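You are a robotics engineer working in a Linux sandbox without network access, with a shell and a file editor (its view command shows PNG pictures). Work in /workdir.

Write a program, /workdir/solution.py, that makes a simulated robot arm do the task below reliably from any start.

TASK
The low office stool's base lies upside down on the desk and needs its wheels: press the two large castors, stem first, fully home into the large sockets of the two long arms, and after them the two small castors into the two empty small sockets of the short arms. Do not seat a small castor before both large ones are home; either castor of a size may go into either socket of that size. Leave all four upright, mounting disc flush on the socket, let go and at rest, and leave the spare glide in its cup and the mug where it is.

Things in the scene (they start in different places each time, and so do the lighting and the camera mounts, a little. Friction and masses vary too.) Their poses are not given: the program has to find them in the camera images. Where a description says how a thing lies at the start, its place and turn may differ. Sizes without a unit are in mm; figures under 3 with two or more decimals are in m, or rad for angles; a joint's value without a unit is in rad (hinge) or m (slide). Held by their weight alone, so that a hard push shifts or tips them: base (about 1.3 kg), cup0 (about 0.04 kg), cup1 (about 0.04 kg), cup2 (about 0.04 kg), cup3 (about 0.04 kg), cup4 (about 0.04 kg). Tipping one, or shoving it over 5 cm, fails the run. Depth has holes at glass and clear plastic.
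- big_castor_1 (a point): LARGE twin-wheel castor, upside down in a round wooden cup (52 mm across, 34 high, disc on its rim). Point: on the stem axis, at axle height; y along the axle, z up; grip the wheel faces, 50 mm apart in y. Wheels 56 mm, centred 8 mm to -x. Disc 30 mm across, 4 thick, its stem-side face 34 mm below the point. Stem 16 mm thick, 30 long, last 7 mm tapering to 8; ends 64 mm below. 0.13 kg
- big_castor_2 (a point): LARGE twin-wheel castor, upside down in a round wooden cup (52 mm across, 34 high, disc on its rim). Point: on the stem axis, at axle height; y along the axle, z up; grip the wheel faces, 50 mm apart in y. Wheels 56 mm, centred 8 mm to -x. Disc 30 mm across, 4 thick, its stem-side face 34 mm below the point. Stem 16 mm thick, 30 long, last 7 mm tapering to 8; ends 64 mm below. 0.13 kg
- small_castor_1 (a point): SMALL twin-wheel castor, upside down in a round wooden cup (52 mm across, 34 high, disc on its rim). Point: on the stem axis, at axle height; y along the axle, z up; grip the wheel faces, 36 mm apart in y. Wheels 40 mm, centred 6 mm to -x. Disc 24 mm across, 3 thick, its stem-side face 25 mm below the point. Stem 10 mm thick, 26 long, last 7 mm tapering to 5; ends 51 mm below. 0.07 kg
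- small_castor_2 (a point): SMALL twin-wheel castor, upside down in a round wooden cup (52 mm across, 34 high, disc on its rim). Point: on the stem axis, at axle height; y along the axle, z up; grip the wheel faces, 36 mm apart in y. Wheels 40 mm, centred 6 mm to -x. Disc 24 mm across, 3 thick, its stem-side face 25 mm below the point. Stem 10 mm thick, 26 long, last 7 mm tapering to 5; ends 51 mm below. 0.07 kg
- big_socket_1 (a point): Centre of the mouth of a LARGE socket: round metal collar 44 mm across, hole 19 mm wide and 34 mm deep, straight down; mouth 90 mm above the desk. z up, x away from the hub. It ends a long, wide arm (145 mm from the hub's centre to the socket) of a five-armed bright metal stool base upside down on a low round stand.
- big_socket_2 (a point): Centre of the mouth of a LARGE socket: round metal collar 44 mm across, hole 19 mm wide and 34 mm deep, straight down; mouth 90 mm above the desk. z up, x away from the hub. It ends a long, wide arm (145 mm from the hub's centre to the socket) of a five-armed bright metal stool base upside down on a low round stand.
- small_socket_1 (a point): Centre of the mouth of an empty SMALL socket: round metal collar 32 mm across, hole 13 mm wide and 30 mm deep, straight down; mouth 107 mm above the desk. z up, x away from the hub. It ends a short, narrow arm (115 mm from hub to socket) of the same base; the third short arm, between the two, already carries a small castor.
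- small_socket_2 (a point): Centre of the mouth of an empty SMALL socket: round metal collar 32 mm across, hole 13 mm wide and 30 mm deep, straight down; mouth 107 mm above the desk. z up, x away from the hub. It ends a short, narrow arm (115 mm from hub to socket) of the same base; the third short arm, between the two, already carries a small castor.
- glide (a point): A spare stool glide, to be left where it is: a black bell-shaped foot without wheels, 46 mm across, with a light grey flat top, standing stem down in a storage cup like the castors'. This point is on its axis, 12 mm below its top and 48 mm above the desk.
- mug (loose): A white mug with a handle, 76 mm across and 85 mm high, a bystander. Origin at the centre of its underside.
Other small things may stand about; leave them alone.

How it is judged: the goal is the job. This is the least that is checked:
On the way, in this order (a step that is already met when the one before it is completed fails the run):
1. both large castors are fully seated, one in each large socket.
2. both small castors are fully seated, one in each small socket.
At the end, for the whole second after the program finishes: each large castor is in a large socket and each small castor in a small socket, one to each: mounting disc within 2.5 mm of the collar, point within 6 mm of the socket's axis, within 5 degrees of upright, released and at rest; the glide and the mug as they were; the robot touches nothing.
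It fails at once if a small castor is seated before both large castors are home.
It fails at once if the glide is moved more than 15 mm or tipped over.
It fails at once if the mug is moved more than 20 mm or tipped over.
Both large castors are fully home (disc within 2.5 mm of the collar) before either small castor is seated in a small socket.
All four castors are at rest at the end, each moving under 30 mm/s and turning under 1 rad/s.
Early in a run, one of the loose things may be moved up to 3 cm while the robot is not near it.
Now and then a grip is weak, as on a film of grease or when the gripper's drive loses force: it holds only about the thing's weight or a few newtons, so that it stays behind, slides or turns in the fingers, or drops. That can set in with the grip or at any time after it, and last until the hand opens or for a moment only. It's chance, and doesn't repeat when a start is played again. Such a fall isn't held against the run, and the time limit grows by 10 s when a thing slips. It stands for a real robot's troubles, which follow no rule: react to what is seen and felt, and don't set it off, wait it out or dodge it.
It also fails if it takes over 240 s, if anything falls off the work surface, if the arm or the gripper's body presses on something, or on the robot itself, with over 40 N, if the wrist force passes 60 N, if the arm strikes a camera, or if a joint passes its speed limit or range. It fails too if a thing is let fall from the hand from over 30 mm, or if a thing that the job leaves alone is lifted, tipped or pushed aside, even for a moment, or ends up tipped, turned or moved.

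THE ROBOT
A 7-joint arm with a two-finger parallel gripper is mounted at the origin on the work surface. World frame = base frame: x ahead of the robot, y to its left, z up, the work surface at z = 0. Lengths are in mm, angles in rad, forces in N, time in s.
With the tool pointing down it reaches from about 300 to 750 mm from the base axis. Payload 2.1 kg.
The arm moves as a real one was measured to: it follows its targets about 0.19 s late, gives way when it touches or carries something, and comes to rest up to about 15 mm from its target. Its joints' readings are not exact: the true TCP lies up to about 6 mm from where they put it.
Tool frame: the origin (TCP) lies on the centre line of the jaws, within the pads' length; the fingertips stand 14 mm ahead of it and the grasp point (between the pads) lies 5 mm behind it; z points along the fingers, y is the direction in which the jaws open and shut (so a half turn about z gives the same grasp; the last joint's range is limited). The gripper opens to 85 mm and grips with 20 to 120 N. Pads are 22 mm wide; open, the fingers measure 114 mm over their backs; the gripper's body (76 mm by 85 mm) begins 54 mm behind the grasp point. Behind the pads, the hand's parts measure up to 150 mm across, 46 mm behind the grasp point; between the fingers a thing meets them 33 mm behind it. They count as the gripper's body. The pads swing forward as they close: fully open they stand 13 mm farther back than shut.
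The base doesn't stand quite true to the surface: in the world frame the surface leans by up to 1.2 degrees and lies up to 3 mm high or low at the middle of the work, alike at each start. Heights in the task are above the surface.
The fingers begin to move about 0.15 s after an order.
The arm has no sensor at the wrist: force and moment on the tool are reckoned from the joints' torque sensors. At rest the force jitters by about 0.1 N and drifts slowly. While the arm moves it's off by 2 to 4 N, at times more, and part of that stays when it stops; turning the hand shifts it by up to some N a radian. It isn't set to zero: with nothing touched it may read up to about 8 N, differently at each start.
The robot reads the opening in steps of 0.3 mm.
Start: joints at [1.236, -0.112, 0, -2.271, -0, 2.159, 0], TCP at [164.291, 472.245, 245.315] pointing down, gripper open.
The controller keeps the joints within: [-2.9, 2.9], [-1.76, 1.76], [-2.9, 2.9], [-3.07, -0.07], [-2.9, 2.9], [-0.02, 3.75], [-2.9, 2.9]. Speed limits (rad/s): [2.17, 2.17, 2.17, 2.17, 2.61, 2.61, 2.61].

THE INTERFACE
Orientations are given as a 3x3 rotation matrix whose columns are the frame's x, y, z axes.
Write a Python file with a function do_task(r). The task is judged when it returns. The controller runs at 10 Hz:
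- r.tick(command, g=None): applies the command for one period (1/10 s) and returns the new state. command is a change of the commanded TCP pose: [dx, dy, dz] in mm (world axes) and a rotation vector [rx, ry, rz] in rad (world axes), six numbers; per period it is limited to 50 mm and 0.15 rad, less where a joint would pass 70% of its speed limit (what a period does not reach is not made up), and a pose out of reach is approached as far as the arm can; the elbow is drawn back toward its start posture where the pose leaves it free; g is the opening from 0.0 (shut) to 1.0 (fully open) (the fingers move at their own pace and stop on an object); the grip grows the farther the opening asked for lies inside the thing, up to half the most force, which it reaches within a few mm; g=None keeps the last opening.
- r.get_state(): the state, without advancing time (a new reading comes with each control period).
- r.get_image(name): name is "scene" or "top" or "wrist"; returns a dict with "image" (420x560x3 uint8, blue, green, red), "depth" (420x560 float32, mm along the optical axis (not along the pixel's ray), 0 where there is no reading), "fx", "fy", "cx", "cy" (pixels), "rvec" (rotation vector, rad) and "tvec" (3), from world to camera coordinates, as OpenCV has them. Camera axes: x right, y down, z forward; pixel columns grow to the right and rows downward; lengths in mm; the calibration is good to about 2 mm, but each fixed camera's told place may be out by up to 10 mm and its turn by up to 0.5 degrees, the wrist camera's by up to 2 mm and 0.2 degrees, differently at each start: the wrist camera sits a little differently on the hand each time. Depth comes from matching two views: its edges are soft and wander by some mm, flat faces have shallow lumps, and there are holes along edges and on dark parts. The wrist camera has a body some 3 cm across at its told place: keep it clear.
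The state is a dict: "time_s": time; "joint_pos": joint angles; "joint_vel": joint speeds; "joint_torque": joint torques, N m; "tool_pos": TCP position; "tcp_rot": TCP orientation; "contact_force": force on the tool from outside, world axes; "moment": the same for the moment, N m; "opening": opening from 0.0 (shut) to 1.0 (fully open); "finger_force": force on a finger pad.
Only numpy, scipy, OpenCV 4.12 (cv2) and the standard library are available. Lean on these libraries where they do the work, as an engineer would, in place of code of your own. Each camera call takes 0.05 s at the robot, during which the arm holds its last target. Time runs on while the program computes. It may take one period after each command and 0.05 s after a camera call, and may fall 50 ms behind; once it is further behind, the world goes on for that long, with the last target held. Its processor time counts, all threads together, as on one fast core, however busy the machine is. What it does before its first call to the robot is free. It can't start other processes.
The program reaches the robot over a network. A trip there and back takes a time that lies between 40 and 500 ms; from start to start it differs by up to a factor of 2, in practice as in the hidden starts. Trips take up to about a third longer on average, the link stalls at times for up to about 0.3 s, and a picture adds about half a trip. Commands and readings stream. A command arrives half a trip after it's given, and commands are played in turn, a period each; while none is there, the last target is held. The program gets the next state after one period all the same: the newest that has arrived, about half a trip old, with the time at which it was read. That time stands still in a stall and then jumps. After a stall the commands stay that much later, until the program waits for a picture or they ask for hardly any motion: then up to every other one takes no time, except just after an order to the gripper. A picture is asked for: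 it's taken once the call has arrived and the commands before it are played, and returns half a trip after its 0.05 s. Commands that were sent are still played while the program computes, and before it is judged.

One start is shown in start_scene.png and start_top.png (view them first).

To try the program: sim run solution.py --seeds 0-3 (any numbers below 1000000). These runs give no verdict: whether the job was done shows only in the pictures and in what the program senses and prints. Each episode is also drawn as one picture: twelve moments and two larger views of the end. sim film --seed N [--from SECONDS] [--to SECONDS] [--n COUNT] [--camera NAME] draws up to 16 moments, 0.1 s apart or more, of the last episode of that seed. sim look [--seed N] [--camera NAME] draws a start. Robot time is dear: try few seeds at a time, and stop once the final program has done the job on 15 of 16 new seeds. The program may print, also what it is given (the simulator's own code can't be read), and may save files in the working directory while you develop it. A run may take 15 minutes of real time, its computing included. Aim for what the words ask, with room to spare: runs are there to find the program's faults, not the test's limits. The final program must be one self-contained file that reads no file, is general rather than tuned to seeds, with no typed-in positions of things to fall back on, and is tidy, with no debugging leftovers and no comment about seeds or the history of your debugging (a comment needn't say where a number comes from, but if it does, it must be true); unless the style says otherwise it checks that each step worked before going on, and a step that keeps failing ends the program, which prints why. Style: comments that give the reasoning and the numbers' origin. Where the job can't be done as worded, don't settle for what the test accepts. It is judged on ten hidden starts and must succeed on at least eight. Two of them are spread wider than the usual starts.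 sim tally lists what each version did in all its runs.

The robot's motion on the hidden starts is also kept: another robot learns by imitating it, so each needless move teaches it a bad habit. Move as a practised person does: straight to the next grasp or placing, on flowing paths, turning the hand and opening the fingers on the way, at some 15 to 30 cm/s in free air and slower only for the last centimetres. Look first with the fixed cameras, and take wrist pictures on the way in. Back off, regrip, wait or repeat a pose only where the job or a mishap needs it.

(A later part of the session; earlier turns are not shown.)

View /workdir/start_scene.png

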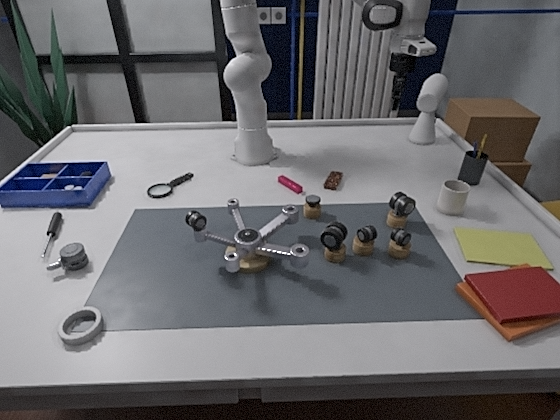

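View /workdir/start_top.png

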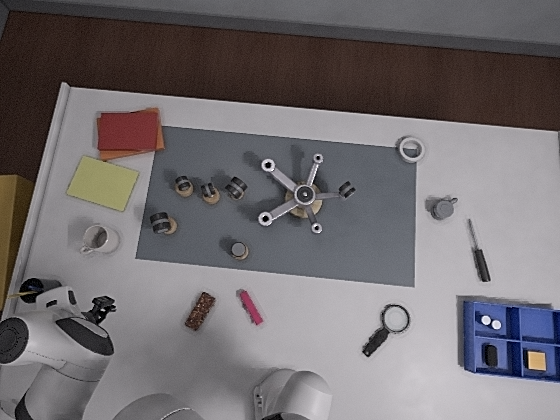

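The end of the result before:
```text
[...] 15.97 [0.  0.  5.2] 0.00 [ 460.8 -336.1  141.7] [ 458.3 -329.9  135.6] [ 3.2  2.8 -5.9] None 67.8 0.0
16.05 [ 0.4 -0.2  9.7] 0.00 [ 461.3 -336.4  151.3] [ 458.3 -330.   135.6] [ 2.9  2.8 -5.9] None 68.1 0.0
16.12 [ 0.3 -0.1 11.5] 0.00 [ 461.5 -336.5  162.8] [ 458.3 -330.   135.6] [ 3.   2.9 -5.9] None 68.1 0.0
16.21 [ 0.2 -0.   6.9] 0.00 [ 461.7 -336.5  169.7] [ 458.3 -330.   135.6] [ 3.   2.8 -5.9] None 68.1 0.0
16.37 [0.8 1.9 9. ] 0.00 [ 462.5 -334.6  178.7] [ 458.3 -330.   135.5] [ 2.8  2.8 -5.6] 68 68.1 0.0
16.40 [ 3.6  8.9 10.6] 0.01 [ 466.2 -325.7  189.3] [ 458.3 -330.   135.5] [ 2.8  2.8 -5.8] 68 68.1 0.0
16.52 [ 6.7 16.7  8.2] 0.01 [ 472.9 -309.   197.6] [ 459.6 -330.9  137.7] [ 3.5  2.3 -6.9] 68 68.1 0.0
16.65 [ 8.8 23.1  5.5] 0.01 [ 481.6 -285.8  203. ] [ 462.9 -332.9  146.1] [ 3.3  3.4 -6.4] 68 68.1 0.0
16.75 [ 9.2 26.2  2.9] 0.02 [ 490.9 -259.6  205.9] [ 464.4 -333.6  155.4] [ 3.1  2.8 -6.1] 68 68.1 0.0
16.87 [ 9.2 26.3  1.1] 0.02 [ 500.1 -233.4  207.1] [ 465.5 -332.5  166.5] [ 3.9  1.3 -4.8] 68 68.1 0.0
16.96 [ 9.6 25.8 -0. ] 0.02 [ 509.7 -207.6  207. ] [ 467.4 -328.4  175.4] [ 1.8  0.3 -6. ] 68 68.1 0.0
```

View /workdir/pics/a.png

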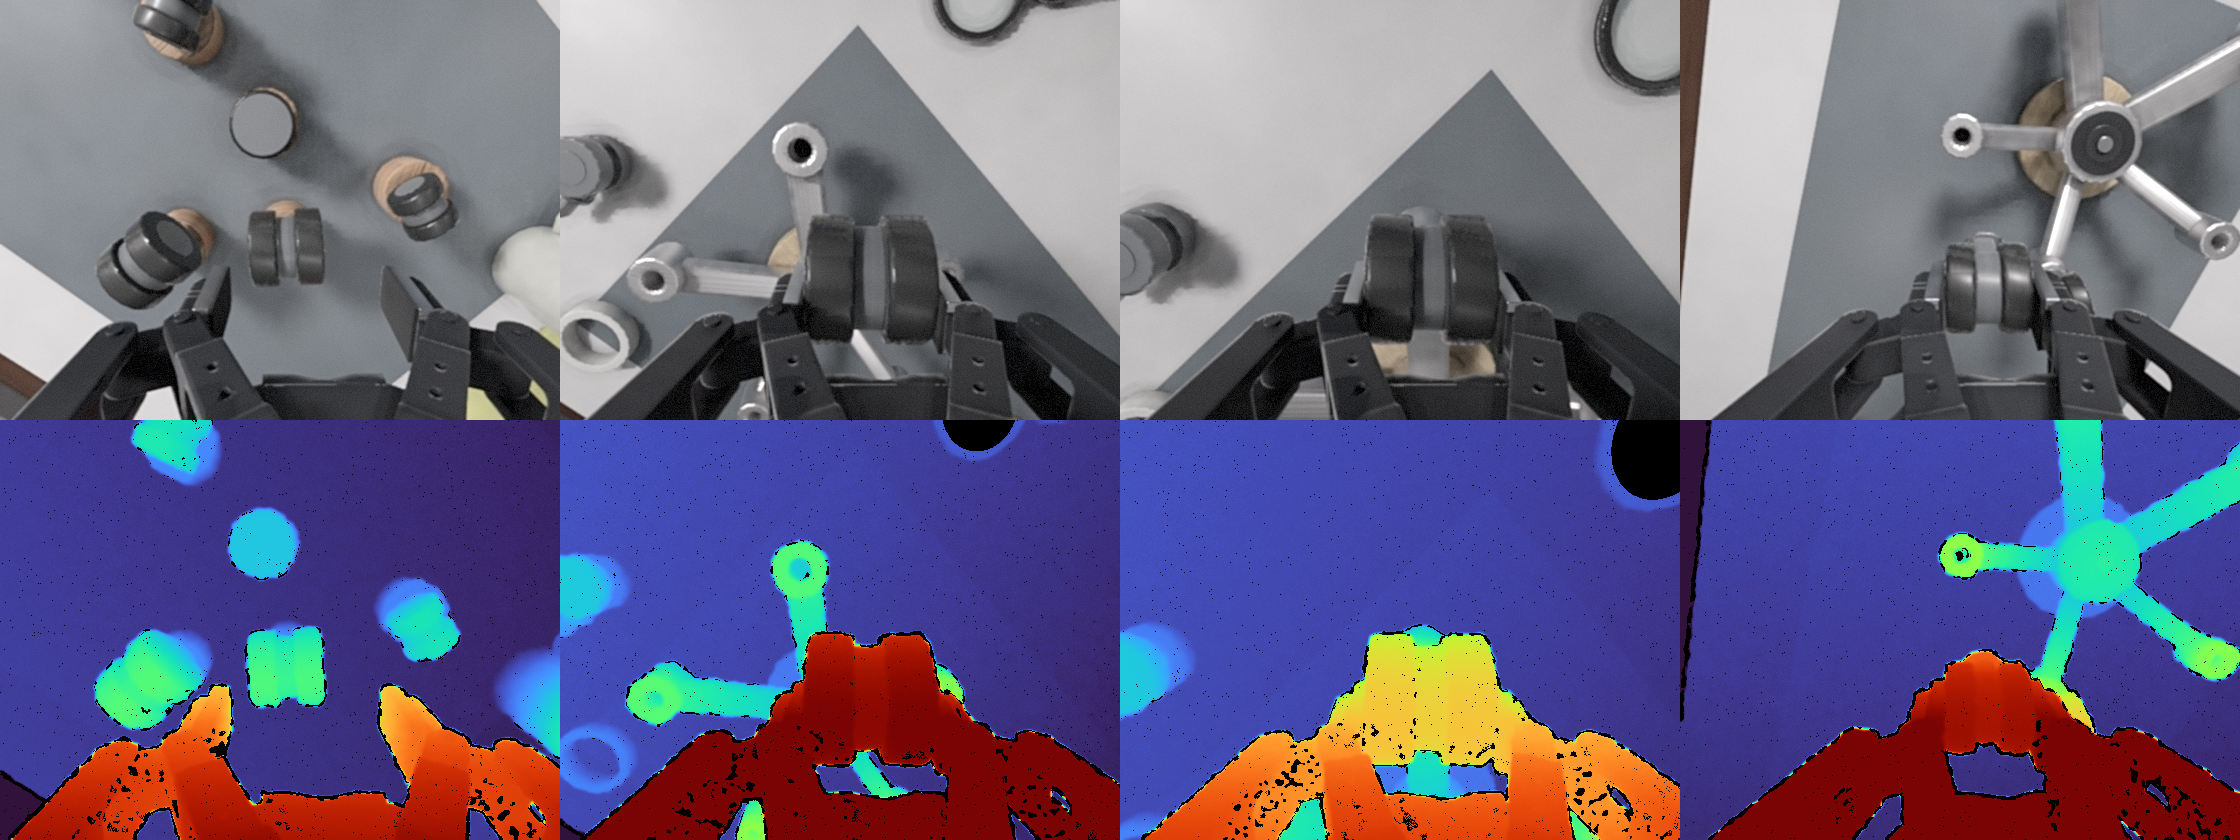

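```bash
cd /workdir; cat > id.py <<'E'
import numpy as np,pickle,sys
from scipy.spatial.transform import Rotation as Ro
from scipy.optimize import least_squares
np.set_printoptions(precision=4,suppress=True,linewidth=200)
DH=[(0,333,0),(0,0,-1),(0,316,1),(82.5,0,1),(-82.5,384,-1),(0,0,1),(88,0,1)]
def fk(q,L=0):
    R=np.eye(3);p=np.zeros(3);O=[];A=[]
    for (a,d,al),t in zip(DH,q):
        p=p+a*R[:,0];c,s=(1,0) if al==0 else (0,al)
        R=R@np.array([[1,0,0],[0,c,-s],[0,s,c]]);p=p+d*R[:,2]
        R=R@np.array([[np.cos(t),-np.sin(t),0],[np.sin(t),np.cos(t),0],[0,0,1]]);O.append(p);A.append(R[:,2])
    p=p+L*R[:,2];O=np.array(O);A=np.array(A)
    return p,R,np.vstack([np.cross(A,p-O).T,A.T])
if __name__=='__main__':
  log,ims=pickle.load(open('data/run_78351.pkl','rb'))
  for l in log[::120]:
    p,R,J=fk(l['joint_pos']);print(R.T@(l['tool_pos']-p),Ro.from_matrix(R.T@l['tcp_rot']).as_rotvec(),l['joint_pos'])
E
python3 id.py
```

```text
[  0.   -0.  266.4] [ 0.  0. -0.] [ 1.236  -0.1124  0.     -2.2744  0.      2.1593 -0.    ]
[  0.   -0.  266.4] [0. 0. 0.] [-0.518   0.1802 -0.1042 -2.168   0.0142  2.3713 -1.4455]
[  0.    0.  266.4] [-0.  0.  0.] [-0.4419  0.6128 -0.068  -1.4469  0.038   2.0804 -1.9887]
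[  0.    0.  266.4] [-0.  0.  0.] [-0.1952  0.5027 -0.0716 -1.6127  0.0158  2.1293 -2.16  ]
[  0.    0.  266.4] [-0.  0. -0.] [-0.1362 -0.074  -0.2309 -2.4364 -0.0831  2.3766 -2.2479]
```

```bash
cd /workdir; cat > id2.py <<'E'
from id import *
from scipy.interpolate import interp1d
def load(f,skip=lambda l:False):
    log,ims=pickle.load(open(f,'rb'))
    p=log[0]['tool_pos'].copy();R=log[0]['tcp_rot'].copy();C=[];RR=[]
    for l in log:
        if 'cp' in l: p=l['cp'];R=l['cR']
        else: p=p+l['cmd'][:3];R=Ro.from_rotvec(l['cmd'][3:]).as_matrix()@R
        C.append(p);RR.append(R)
    t=np.array([l['time_s'] for l in log]);brk=set([i[2] for i in ims])
    clk=[];c=t[0]
    for i in range(len(t)):
        c=max(c+.1,t[i]-.02) if i else t[0];clk.append(c)
    return log,np.array(clk),np.array(C),Ro.from_matrix(RR)
from scipy.spatial.transform import Slerp
for f in sys.argv[1:]:
  log,clk,C,RR=load(f)
  # hold before each command
  tt=np.c_[clk-.0999,clk].ravel()[1:];idx=np.repeat(np.arange(len(clk)),2)[:-1]
  tt=np.maximum.accumulate(tt)+np.arange(len(tt))*1e-7
  fp=interp1d(tt,C[idx],axis=0);fr=Slerp(tt,RR[idx])
  for D in (.35,.45,):
    A=[];b=[];Wt=np.array([1,1,1,150,150,150])
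    for l in log:
        t=l['time_s']-D
        if t<tt[0] or t>tt[-1]: continue
        _,_,J=fk(l['joint_pos'],266.4);J=J*Wt[:,None];qd=l['joint_vel'];v=J@qd
        if np.linalg.norm(v)<8: continue
        e=np.r_[fp(t)-l['tool_pos'],(fr(t)*Ro.from_matrix(l['tcp_rot']).inv()).as_rotvec()]*Wt
        u=v/np.linalg.norm(v);P=(np.eye(6)-.9*np.outer(u,u))/(1+np.linalg.norm(v)/150)
        A.append(P@np.c_[J*qd,J*np.tanh(qd/.01),np.eye(6)]);b.append(P@e)
    A=np.concatenate(A);b=np.concatenate(b)
    x=least_squares(lambda x:A@x-b,np.zeros(20),jac=lambda x:A,loss='soft_l1',f_scale=.5).x
    print(f,D,'T',x[:7],'\n  d',x[7:14],'\n  c',x[14:],'\n  rms',np.std((A@x-b).reshape(-1,6),0),np.std(b.reshape(-1,6),0))
E
python3 id2.py data/run_78351.pkl data/ex1.pkl
```

```text
data/run_78351.pkl 0.35 T [0.1732 0.3028 0.1996 0.2911 0.228  0.2794 0.2037] 
  d [ 0.0064 -0.0027  0.0046  0.0033  0.0124  0.0207  0.0145] 
  c [ 1.6884 -2.2074 -0.0144 -0.3785 -0.7156  0.7874] 
  rms [2.5708 2.9228 2.3345 0.9172 0.9771 0.6196] [4.5259 3.7738 2.4059 1.1469 1.6644 0.7828]
data/run_78351.pkl 0.45 T [0.0924 0.2068 0.1062 0.1971 0.1473 0.1957 0.1103] 
  d [ 0.0042 -0.0015  0.0031  0.0033  0.012   0.0196  0.0153] 
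  c [ 1.6822 -2.2257  1.2651 -0.4309 -0.8084  0.7242] 
  rms [1.8325 1.5753 1.5901 0.846  0.8176 0.5805] [4.0067 2.4884 1.6696 1.083  1.5144 0.7768]
data/ex1.pkl 0.35 T [0.1706 0.2725 0.1322 0.2818 0.0625 0.3239 0.2076] 
  d [0.0031 0.005  0.0053 0.004  0.0168 0.0117 0.0145] 
  c [ 2.0236  0.4071  3.8529  0.7271 -0.7895  0.0938] 
  rms [2.245  1.4815 1.6982 0.8315 1.0972 0.7741] [3.4202 1.7261 2.1079 1.031  1.3613 1.6392]
data/ex1.pkl 0.45 T [ 0.0784  0.1831  0.0416  0.1904 -0.0091  0.2334  0.1119] 
  d [0.0026 0.0041 0.0045 0.0033 0.0149 0.0114 0.0136] 
  c [ 1.9981  0.3819  3.8943  0.6635 -0.7295  0.0848] 
  rms [1.5011 1.2132 1.274  0.7583 0.9412 0.7229] [2.7432 1.5113 1.6941 0.97   1.2731 1.2816]
```

```bash
cd /workdir; cat > id3.py <<'E'
from id import *
from scipy.interpolate import interp1d
from scipy.spatial.transform import Slerp
from scipy import ndimage as ndi
src=open('id2.py').read();exec(src[src.index('def load'):src.index('from scipy.spatial.transform import Slerp')])
Wt=np.array([1,1,1,150,150,150]);Ds=np.arange(.25,.8,.01)
for f in sys.argv[1:]:
  log,clk,C,RR=load(f)
  tt=np.c_[clk-.0999,clk].ravel()[1:];idx=np.repeat(np.arange(len(clk)),2)[:-1]
  tt=np.maximum.accumulate(tt)+np.arange(len(tt))*1e-7
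  fp=interp1d(tt,C[idx],axis=0);fr=Slerp(tt,RR[idx])
  ts=np.array([l['time_s'] for l in log]);_,u=np.unique(ts,return_index=True);L=[log[i] for i in u];ts=ts[u]
  QD=np.array([l['joint_vel'] for l in L]);QA=np.gradient(QD,ts,axis=0)
  A=[];E=[];w=[]
  for l,qd,qa in zip(L,QD,QA):
    t=np.clip(l['time_s']-Ds,tt[0],tt[-1])
    _,_,J=fk(l['joint_pos'],266.4);J=J*Wt[:,None];v=J@qd
    E.append(np.c_[fp(t)-l['tool_pos'],(fr(t)*Ro.from_matrix(l['tcp_rot']).inv()).as_rotvec()]*Wt)
    A.append(np.c_[J*qd,J*np.tanh(qd/.006),J@qa,np.eye(6)]);w.append((np.linalg.norm(v)>8)/(1+np.linalg.norm(v)/150))
  A=np.array(A);E=np.array(E);w=np.array(w);k=np.full(len(w),17)
  for it in range(12):
    AA=(A*w[:,None,None]).reshape(-1,21);b=(E[np.arange(len(k)),k]*w[:,None]).ravel()
    x=least_squares(lambda x:AA@x-b,np.zeros(21),jac=lambda x:AA,loss='soft_l1',f_scale=.5).x
    c=np.linalg.norm(E-(A@x)[:,None],axis=2)*w[:,None]
    k=ndi.uniform_filter1d(c,9,axis=0).argmin(1)
  r=(AA@x-b).reshape(-1,6)[w>0]
  print(f,'T',x[:7],'\n  d',x[7:14],'\n  acc',x[14],'c',x[15:],'\n  rms',r.std(0),np.percentile(Ds[k],[10,50,90]))
E
python3 id3.py data/run_78351.pkl data/ex1.pkl
```

```text
data/run_78351.pkl T [0.1061 0.2089 0.1071 0.2029 0.1367 0.2125 0.1171] 
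  d [ 0.0021 -0.0008  0.0016  0.002   0.012   0.0164  0.0142] 
  acc 0.008684280738261949 c [ 1.8555 -2.3011  1.5825 -0.3815 -1.0119  0.675 ] 
  rms [1.9042 1.2806 1.7744 0.8243 0.8245 0.5777] [0.373 0.44  0.61 ]
data/ex1.pkl T [ 0.0956  0.1955  0.0796  0.2017 -0.0218  0.2707  0.1327] 
  d [0.0022 0.0033 0.0017 0.0024 0.0152 0.0072 0.0107] 
  acc 0.003395457453771057 c [ 2.0853  0.7216  3.8947  0.6762 -0.6642  0.2053] 
  rms [1.3796 1.2512 1.436  0.7739 0.9444 1.1022] [0.38 0.52 0.69]
```

```bash
cd /workdir; cat > id4.py <<'E'
from id import *
src=open('id2.py').read();exec(src[src.index('def load'):src.index('from scipy.spatial.transform import Slerp')])
q0=np.array([1.236,-0.112,0,-2.271,0,2.159,0])
def emu(C,RR,k,w=np.ones(7)):
    q=q0.copy();Q=[]
    for p,R in zip(C,RR.as_matrix()):
        for it in range(3):
            pp,rr,J=fk(q,266.4);e=np.r_[p-pp,Ro.from_matrix(R@rr.T).as_rotvec()]
            Ji=np.linalg.pinv(J);q=q+Ji@e
            if it==0: q=q+(np.eye(7)-Ji@J)@(k*w*(q0-q))
        Q.append(q)
    return np.array(Q)
if __name__=='__main__':
  log,clk,C,RR=load('data/ex1.pkl')
  Qm=np.array([l['joint_pos'] for l in log])
  for k in (0,.01,.03,.1,.3):
    Q=emu(C,RR,k);print(k);
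    for i in (31,46,62,92,116,142,185,213,243,273,400): print('  ',i,Q[i]-Qm[i],Qm[i][[2,4]])
E
python3 id4.py
```

```text
0
   31 [ 0.1303  0.034  -0.154   0.0409  0.0903 -0.0401 -0.0503] [-0.2218  0.0718]
   46 [ 0.1944  0.0338 -0.2258  0.0355  0.0908 -0.0384 -0.0504] [-0.1499  0.0713]
   62 [ 0.2449  0.0175 -0.2775  0.0038  0.1429 -0.0002 -0.0827] [-0.0821  0.0518]
   92 [ 0.3848  0.07   -0.4464  0.0108  0.2654 -0.0271 -0.1539] [-0.1552  0.0783]
   116 [ 0.5274  0.0124 -0.5372 -0.017   0.1404  0.0129 -0.1184] [-0.0347  0.0166]
   142 [ 0.4274  0.0277 -0.4567  0.0341  0.2063 -0.0368 -0.1492] [ 0.144 -0.06 ]
   185 [ 0.5533  0.0305 -0.5635  0.0327  0.053  -0.0322 -0.023 ] [-0.1801 -0.0057]
   213 [ 0.4206  0.1286 -0.5779  0.0558  0.3735 -0.0914 -0.2097] [-0.1206  0.0624]
   243 [ 0.5266  0.2294 -0.764   0.069   0.5302 -0.1492 -0.2621] [-0.1695  0.0922]
   273 [ 1.0815 -0.1312 -1.0594 -0.008  -0.2689 -0.0048  0.1861] [0.0385 0.009 ]
   400 [ 1.0517 -0.1244 -1.0377 -0.0015 -0.276  -0.0054  0.1859] [0.0077 0.009 ]
0.01
   31 [ 0.124   0.0331 -0.1466  0.0408  0.0869 -0.0397 -0.0482] [-0.2218  0.0718]
   46 [ 0.1784  0.0313 -0.2071  0.0353  0.0821 -0.0375 -0.0451] [-0.1499  0.0713]
   62 [ 0.2196  0.0133 -0.2483  0.0033  0.1263  0.0019 -0.0725] [-0.0821  0.0518]
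   92 [ 0.3394  0.0551 -0.3919  0.0088  0.2298 -0.0194 -0.1325] [-0.1552  0.0783]
   116 [ 0.46    0.0041 -0.4684 -0.0176  0.1179  0.015  -0.1027] [-0.0347  0.0166]
   142 [ 0.3604  0.0206 -0.3843  0.0332  0.1712 -0.0338 -0.1263] [ 0.144 -0.06 ]
   185 [ 0.4799  0.0268 -0.4886  0.0327  0.0464 -0.032  -0.0182] [-0.1801 -0.0057]
   213 [ 0.3556  0.0977 -0.4826  0.0515  0.3058 -0.0741 -0.1752] [-0.1206  0.0624]
   243 [ 0.4274  0.1509 -0.5972  0.0582  0.3949 -0.1016 -0.1981] [-0.1695  0.0922]
   273 [ 0.7994 -0.0622 -0.7862 -0.0124 -0.1581  0.0122  0.1033] [0.0385 0.009 ]
   400 [ 0.8283 -0.0637 -0.8211 -0.0055 -0.1804  0.0102  0.1145] [0.0077 0.009 ]
0.03
   31 [ 0.1132  0.0314 -0.1339  0.0406  0.0811 -0.0391 -0.0447] [-0.2218  0.0718]
   46 [ 0.1568  0.0283 -0.1819  0.035   0.0707 -0.0363 -0.0381] [-0.1499  0.0713]
   62 [ 0.1925  0.0092 -0.2173  0.0028  0.1088  0.0038 -0.0618] [-0.0821  0.0518]
   92 [ 0.304   0.045  -0.35    0.0075  0.2032 -0.0142 -0.1166] [-0.1552  0.0783]
   116 [ 0.4258  0.0005 -0.4336 -0.0179  0.1071  0.0159 -0.0951] [-0.0347  0.0166]
   142 [ 0.3342  0.0184 -0.3561  0.033   0.1578 -0.0329 -0.1176] [ 0.144 -0.06 ]
   185 [ 0.4826  0.0269 -0.4912  0.0327  0.0466 -0.032  -0.0184] [-0.1801 -0.0057]
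   213 [ 0.3099  0.08   -0.4179  0.0491  0.2619 -0.0644 -0.1525] [-0.1206  0.0624]
   243 [ 0.3608  0.1135 -0.4959  0.053   0.3198 -0.0802 -0.1607] [-0.1695  0.0922]
   273 [ 0.7597 -0.0564 -0.7473 -0.0127 -0.147   0.0133  0.095 ] [0.0385 0.009 ]
   400 [ 0.8483 -0.0676 -0.8407 -0.0053 -0.1871  0.0093  0.1196] [0.0077 0.009 ]
0.1
   31 [ 0.0891  0.0281 -0.1059  0.0403  0.0684 -0.0378 -0.0369] [-0.2218  0.0718]
   46 [ 0.1315  0.025  -0.1524  0.0347  0.0575 -0.0351 -0.03  ] [-0.1499  0.0713]
   62 [ 0.1729  0.0066 -0.1948  0.0024  0.0963  0.005  -0.0541] [-0.0821  0.0518]
   92 [ 0.2855  0.0401 -0.3282  0.0068  0.1898 -0.0118 -0.1084] [-0.1552  0.0783]
   116 [ 0.4262  0.0005 -0.434  -0.0179  0.1073  0.0159 -0.0952] [-0.0347  0.0166]
   142 [ 0.3267  0.0179 -0.348   0.0329  0.154  -0.0327 -0.1151] [ 0.144 -0.06 ]
   185 [ 0.5028  0.0278 -0.5119  0.0327  0.0484 -0.0321 -0.0197] [-0.1801 -0.0057]
   213 [ 0.2527  0.0617 -0.339   0.0465  0.2105 -0.0547 -0.1255] [-0.1206  0.0624]
   243 [ 0.3263  0.0975 -0.4456  0.0508  0.2843 -0.0713 -0.1426] [-0.1695  0.0922]
   273 [ 0.8513 -0.0708 -0.837  -0.0119 -0.1739  0.0103  0.1151] [0.0385 0.009 ]
   400 [ 0.8504 -0.068  -0.8427 -0.0053 -0.1878  0.0092  0.1201] [0.0077 0.009 ]
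0.3
   31 [ 0.0683  0.0254 -0.0816  0.04    0.0575 -0.0368 -0.0302] [-0.2218  0.0718]
   46 [ 0.1274  0.0245 -0.1477  0.0346  0.0554 -0.0349 -0.0287] [-0.1499  0.0713]
   62 [ 0.1705  0.0063 -0.1921  0.0024  0.0948  0.0052 -0.0532] [-0.0821  0.0518]
   92 [ 0.283   0.0395 -0.3252  0.0067  0.188  -0.0115 -0.1073] [-0.1552  0.0783]
   116 [ 0.4299  0.0009 -0.4378 -0.0178  0.1084  0.0158 -0.096 ] [-0.0347  0.0166]
   142 [ 0.3239  0.0177 -0.3449  0.0329  0.1526 -0.0326 -0.1141] [ 0.144 -0.06 ]
   185 [ 0.5037  0.0279 -0.5128  0.0327  0.0484 -0.0321 -0.0197] [-0.1801 -0.0057]
   213 [ 0.2427  0.0589 -0.3255  0.0461  0.2019 -0.0532 -0.1209] [-0.1206  0.0624]
   243 [ 0.3238  0.0965 -0.442   0.0506  0.2818 -0.0707 -0.1413] [-0.1695  0.0922]
   273 [ 0.8807 -0.0764 -0.8656 -0.0116 -0.1835  0.0091  0.1223] [0.0385 0.009 ]
   400 [ 0.8503 -0.068  -0.8426 -0.0053 -0.1878  0.0092  0.1201] [0.0077 0.009 ]
```

```bash
cd /workdir; cat > id5.py <<'E'
from id4 import *
log,clk,C,RR=load('data/ex1.pkl')
Qm=np.array([l['joint_pos'] for l in log]);t=np.array([l['time_s'] for l in log])
for i in list(range(0,100,2))+list(range(240,400,5)):
    _,_,J=fk(Qm[i],266.4);n=np.linalg.svd(J)[2][-1];n*=np.sign(n[2])
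    print(i,t[i],Qm[i][[0,2,4]],'null vel %.4f'%(n@log[i]['joint_vel']),n[2].round(2))
E
python3 id5.py
```

```text
0 0.0 [ 1.236  0.    -0.   ] null vel 0.0002 0.7
2 0.15 [ 1.236  0.    -0.   ] null vel 0.0003 0.7
4 0.3333 [1.236 0.    0.   ] null vel 0.0002 0.7
6 0.5167 [ 1.235  -0.0031  0.    ] null vel -0.0123 0.7
8 0.7167 [ 1.223  -0.0167 -0.    ] null vel 0.0030 0.7
10 0.9583 [ 1.1927 -0.0439  0.    ] null vel 0.0196 0.7
12 1.125 [ 1.1644 -0.0675 -0.    ] null vel 0.0318 0.7
14 1.3583 [ 1.1163 -0.1044 -0.0015] null vel 0.0489 0.7
16 1.5583 [ 1.0695 -0.1371 -0.0018] null vel 0.0641 0.7
18 1.7167 [ 1.03   -0.1621 -0.0018] null vel 0.0781 0.7
20 1.9167 [ 0.9781 -0.1907 -0.0018] null vel 0.0947 0.71
22 2.1167 [ 0.925  -0.2141 -0.0012] null vel 0.1133 0.71
24 2.3417 [ 0.8648 -0.2324  0.014 ] null vel 0.1252 0.71
26 2.5417 [ 0.8143 -0.2406  0.0314] null vel 0.1113 0.71
28 2.7583 [ 0.7686 -0.2418  0.0474] null vel 0.1208 0.71
30 2.9583 [ 0.7256 -0.2418  0.0604] null vel 0.1023 0.71
32 3.6667 [ 0.6518 -0.2213  0.0718] null vel 0.0052 0.7
34 3.8833 [ 0.6517 -0.2203  0.0717] null vel -0.0000 0.7
36 4.0667 [ 0.6483 -0.2161  0.0718] null vel 0.0673 0.7
38 4.3083 [ 0.6346 -0.201   0.0718] null vel 0.0881 0.7
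40 4.525 [ 0.6204 -0.1857  0.0718] null vel 0.0881 0.7
42 4.7167 [ 0.6086 -0.1729  0.0718] null vel 0.0815 0.7
44 4.9333 [ 0.5969 -0.16    0.0718] null vel 0.0651 0.7
46 5.125 [ 0.5877 -0.1499  0.0713] null vel 0.0723 0.7
48 5.8833 [ 0.5625 -0.1217  0.061 ] null vel 0.0028 0.7
50 6.075 [ 0.5625 -0.1216  0.0609] null vel 0.0005 0.7
52 6.2667 [ 0.5596 -0.1181  0.0606] null vel 0.0465 0.7
54 6.4833 [ 0.5513 -0.1086  0.0606] null vel 0.0549 0.69
56 6.675 [ 0.5445 -0.1005  0.0601] null vel 0.0452 0.68
58 6.8833 [ 0.5385 -0.0938  0.0577] null vel 0.0436 0.68
60 7.0333 [ 0.5345 -0.0893  0.0556] null vel 0.0431 0.68
62 7.2833 [ 0.5281 -0.0821  0.0518] null vel 0.0404 0.68
64 8.0917 [ 0.5159 -0.0684  0.0448] null vel 0.0009 0.68
66 8.2833 [ 0.5159 -0.0683  0.0448] null vel 0.0016 0.68
68 8.4917 [ 0.5159 -0.0683  0.0448] null vel 0.0580 0.68
70 8.675 [ 0.5159 -0.0683  0.0448] null vel 0.1178 0.68
72 8.8833 [ 0.5159 -0.0687  0.0448] null vel 0.1891 0.68
74 9.075 [ 0.5247 -0.0811  0.0448] null vel 0.1092 0.68
76 9.2917 [ 0.5476 -0.1066  0.0492] null vel 0.0852 0.68
78 9.45 [ 0.5665 -0.127   0.0583] null vel 0.0892 0.68
80 9.6833 [ 0.5893 -0.1523  0.0707] null vel 0.1067 0.68
82 9.8917 [ 0.6014 -0.1659  0.0773] null vel 0.1165 0.68
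84 10.0833 [ 0.6039 -0.1686  0.0783] null vel 0.0870 0.68
86 10.2917 [ 0.6038 -0.1686  0.0783] null vel 0.0181 0.68
88 10.4833 [ 0.6038 -0.1686  0.0783] null vel 0.0066 0.68
90 10.675 [ 0.6025 -0.1657  0.0783] null vel 0.0447 0.68
92 10.8833 [ 0.5938 -0.1552  0.0783] null vel 0.0687 0.68
94 11.6417 [ 0.5668 -0.1261  0.0732] null vel 0.0017 0.68
96 11.8583 [ 0.5667 -0.1259  0.073 ] null vel 0.0069 0.68
98 12.0333 [ 0.56   -0.1198  0.0648] null vel 0.0610 0.68
240 28.8 [-0.3303 -0.1773  0.0922] null vel 0.0131 0.7
245 29.9833 [-0.3696 -0.1265  0.0771] null vel 0.0037 0.7
250 30.4917 [-0.3768 -0.1135  0.0652] null vel 0.0515 0.7
255 31.0 [-0.4078 -0.0608  0.0304] null vel 0.0227 0.7
260 31.5167 [-0.4488  0.0145  0.009 ] null vel -0.0238 0.71
265 32.0 [-0.451   0.0373  0.009 ] null vel 0.0303 0.7
270 32.525 [-0.4503  0.0385  0.009 ] null vel -0.0019 0.7
275 33.6667 [-0.4472  0.0385  0.009 ] null vel 0.0008 0.7
280 34.1167 [-0.4465  0.0385  0.009 ] null vel -0.0041 0.7
285 34.6417 [-0.4445  0.0385  0.009 ] null vel -0.0025 0.7
290 35.15 [-0.4421  0.0362  0.009 ] null vel -0.0091 0.7
295 35.6667 [-0.4373  0.0348  0.009 ] null vel -0.0095 0.7
300 36.1167 [-0.4343  0.0317  0.009 ] null vel -0.0067 0.7
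305 36.65 [-0.4318  0.0293  0.009 ] null vel -0.0050 0.7
310 37.1167 [-0.4301  0.0276  0.009 ] null vel -0.0053 0.7
315 37.6417 [-0.4284  0.0258  0.009 ] null vel -0.0049 0.7
320 38.1583 [-0.4278  0.0238  0.009 ] null vel -0.0033 0.7
325 38.6167 [-0.4268  0.0229  0.009 ] null vel -0.0030 0.7
330 39.1333 [-0.4265  0.0199  0.009 ] null vel -0.0050 0.7
335 39.6583 [-0.4265  0.0193  0.009 ] null vel 0.0009 0.7
340 40.15 [-0.4265  0.0193  0.009 ] null vel 0.0004 0.7
345 40.6417 [-0.4265  0.0192  0.009 ] null vel -0.0006 0.7
350 41.1167 [-0.4265  0.0192  0.009 ] null vel 0.0005 0.7
355 41.6583 [-0.4265  0.0159  0.009 ] null vel -0.0011 0.7
360 42.125 [-0.4265  0.0158  0.009 ] null vel 0.0007 0.7
365 42.6667 [-0.4265  0.0107  0.009 ] null vel -0.0164 0.7
370 43.1333 [-0.4265  0.0077  0.009 ] null vel 0.0001 0.7
375 43.6583 [-0.4265  0.0077  0.009 ] null vel 0.0000 0.7
380 44.1583 [-0.4265  0.0077  0.009 ] null vel 0.0011 0.7
385 44.6667 [-0.4265  0.0077  0.009 ] null vel -0.0005 0.7
390 45.1667 [-0.4265  0.0077  0.009 ] null vel 0.0008 0.7
395 45.5583 [-0.4265  0.0077  0.009 ] null vel -0.0000 0.7
```

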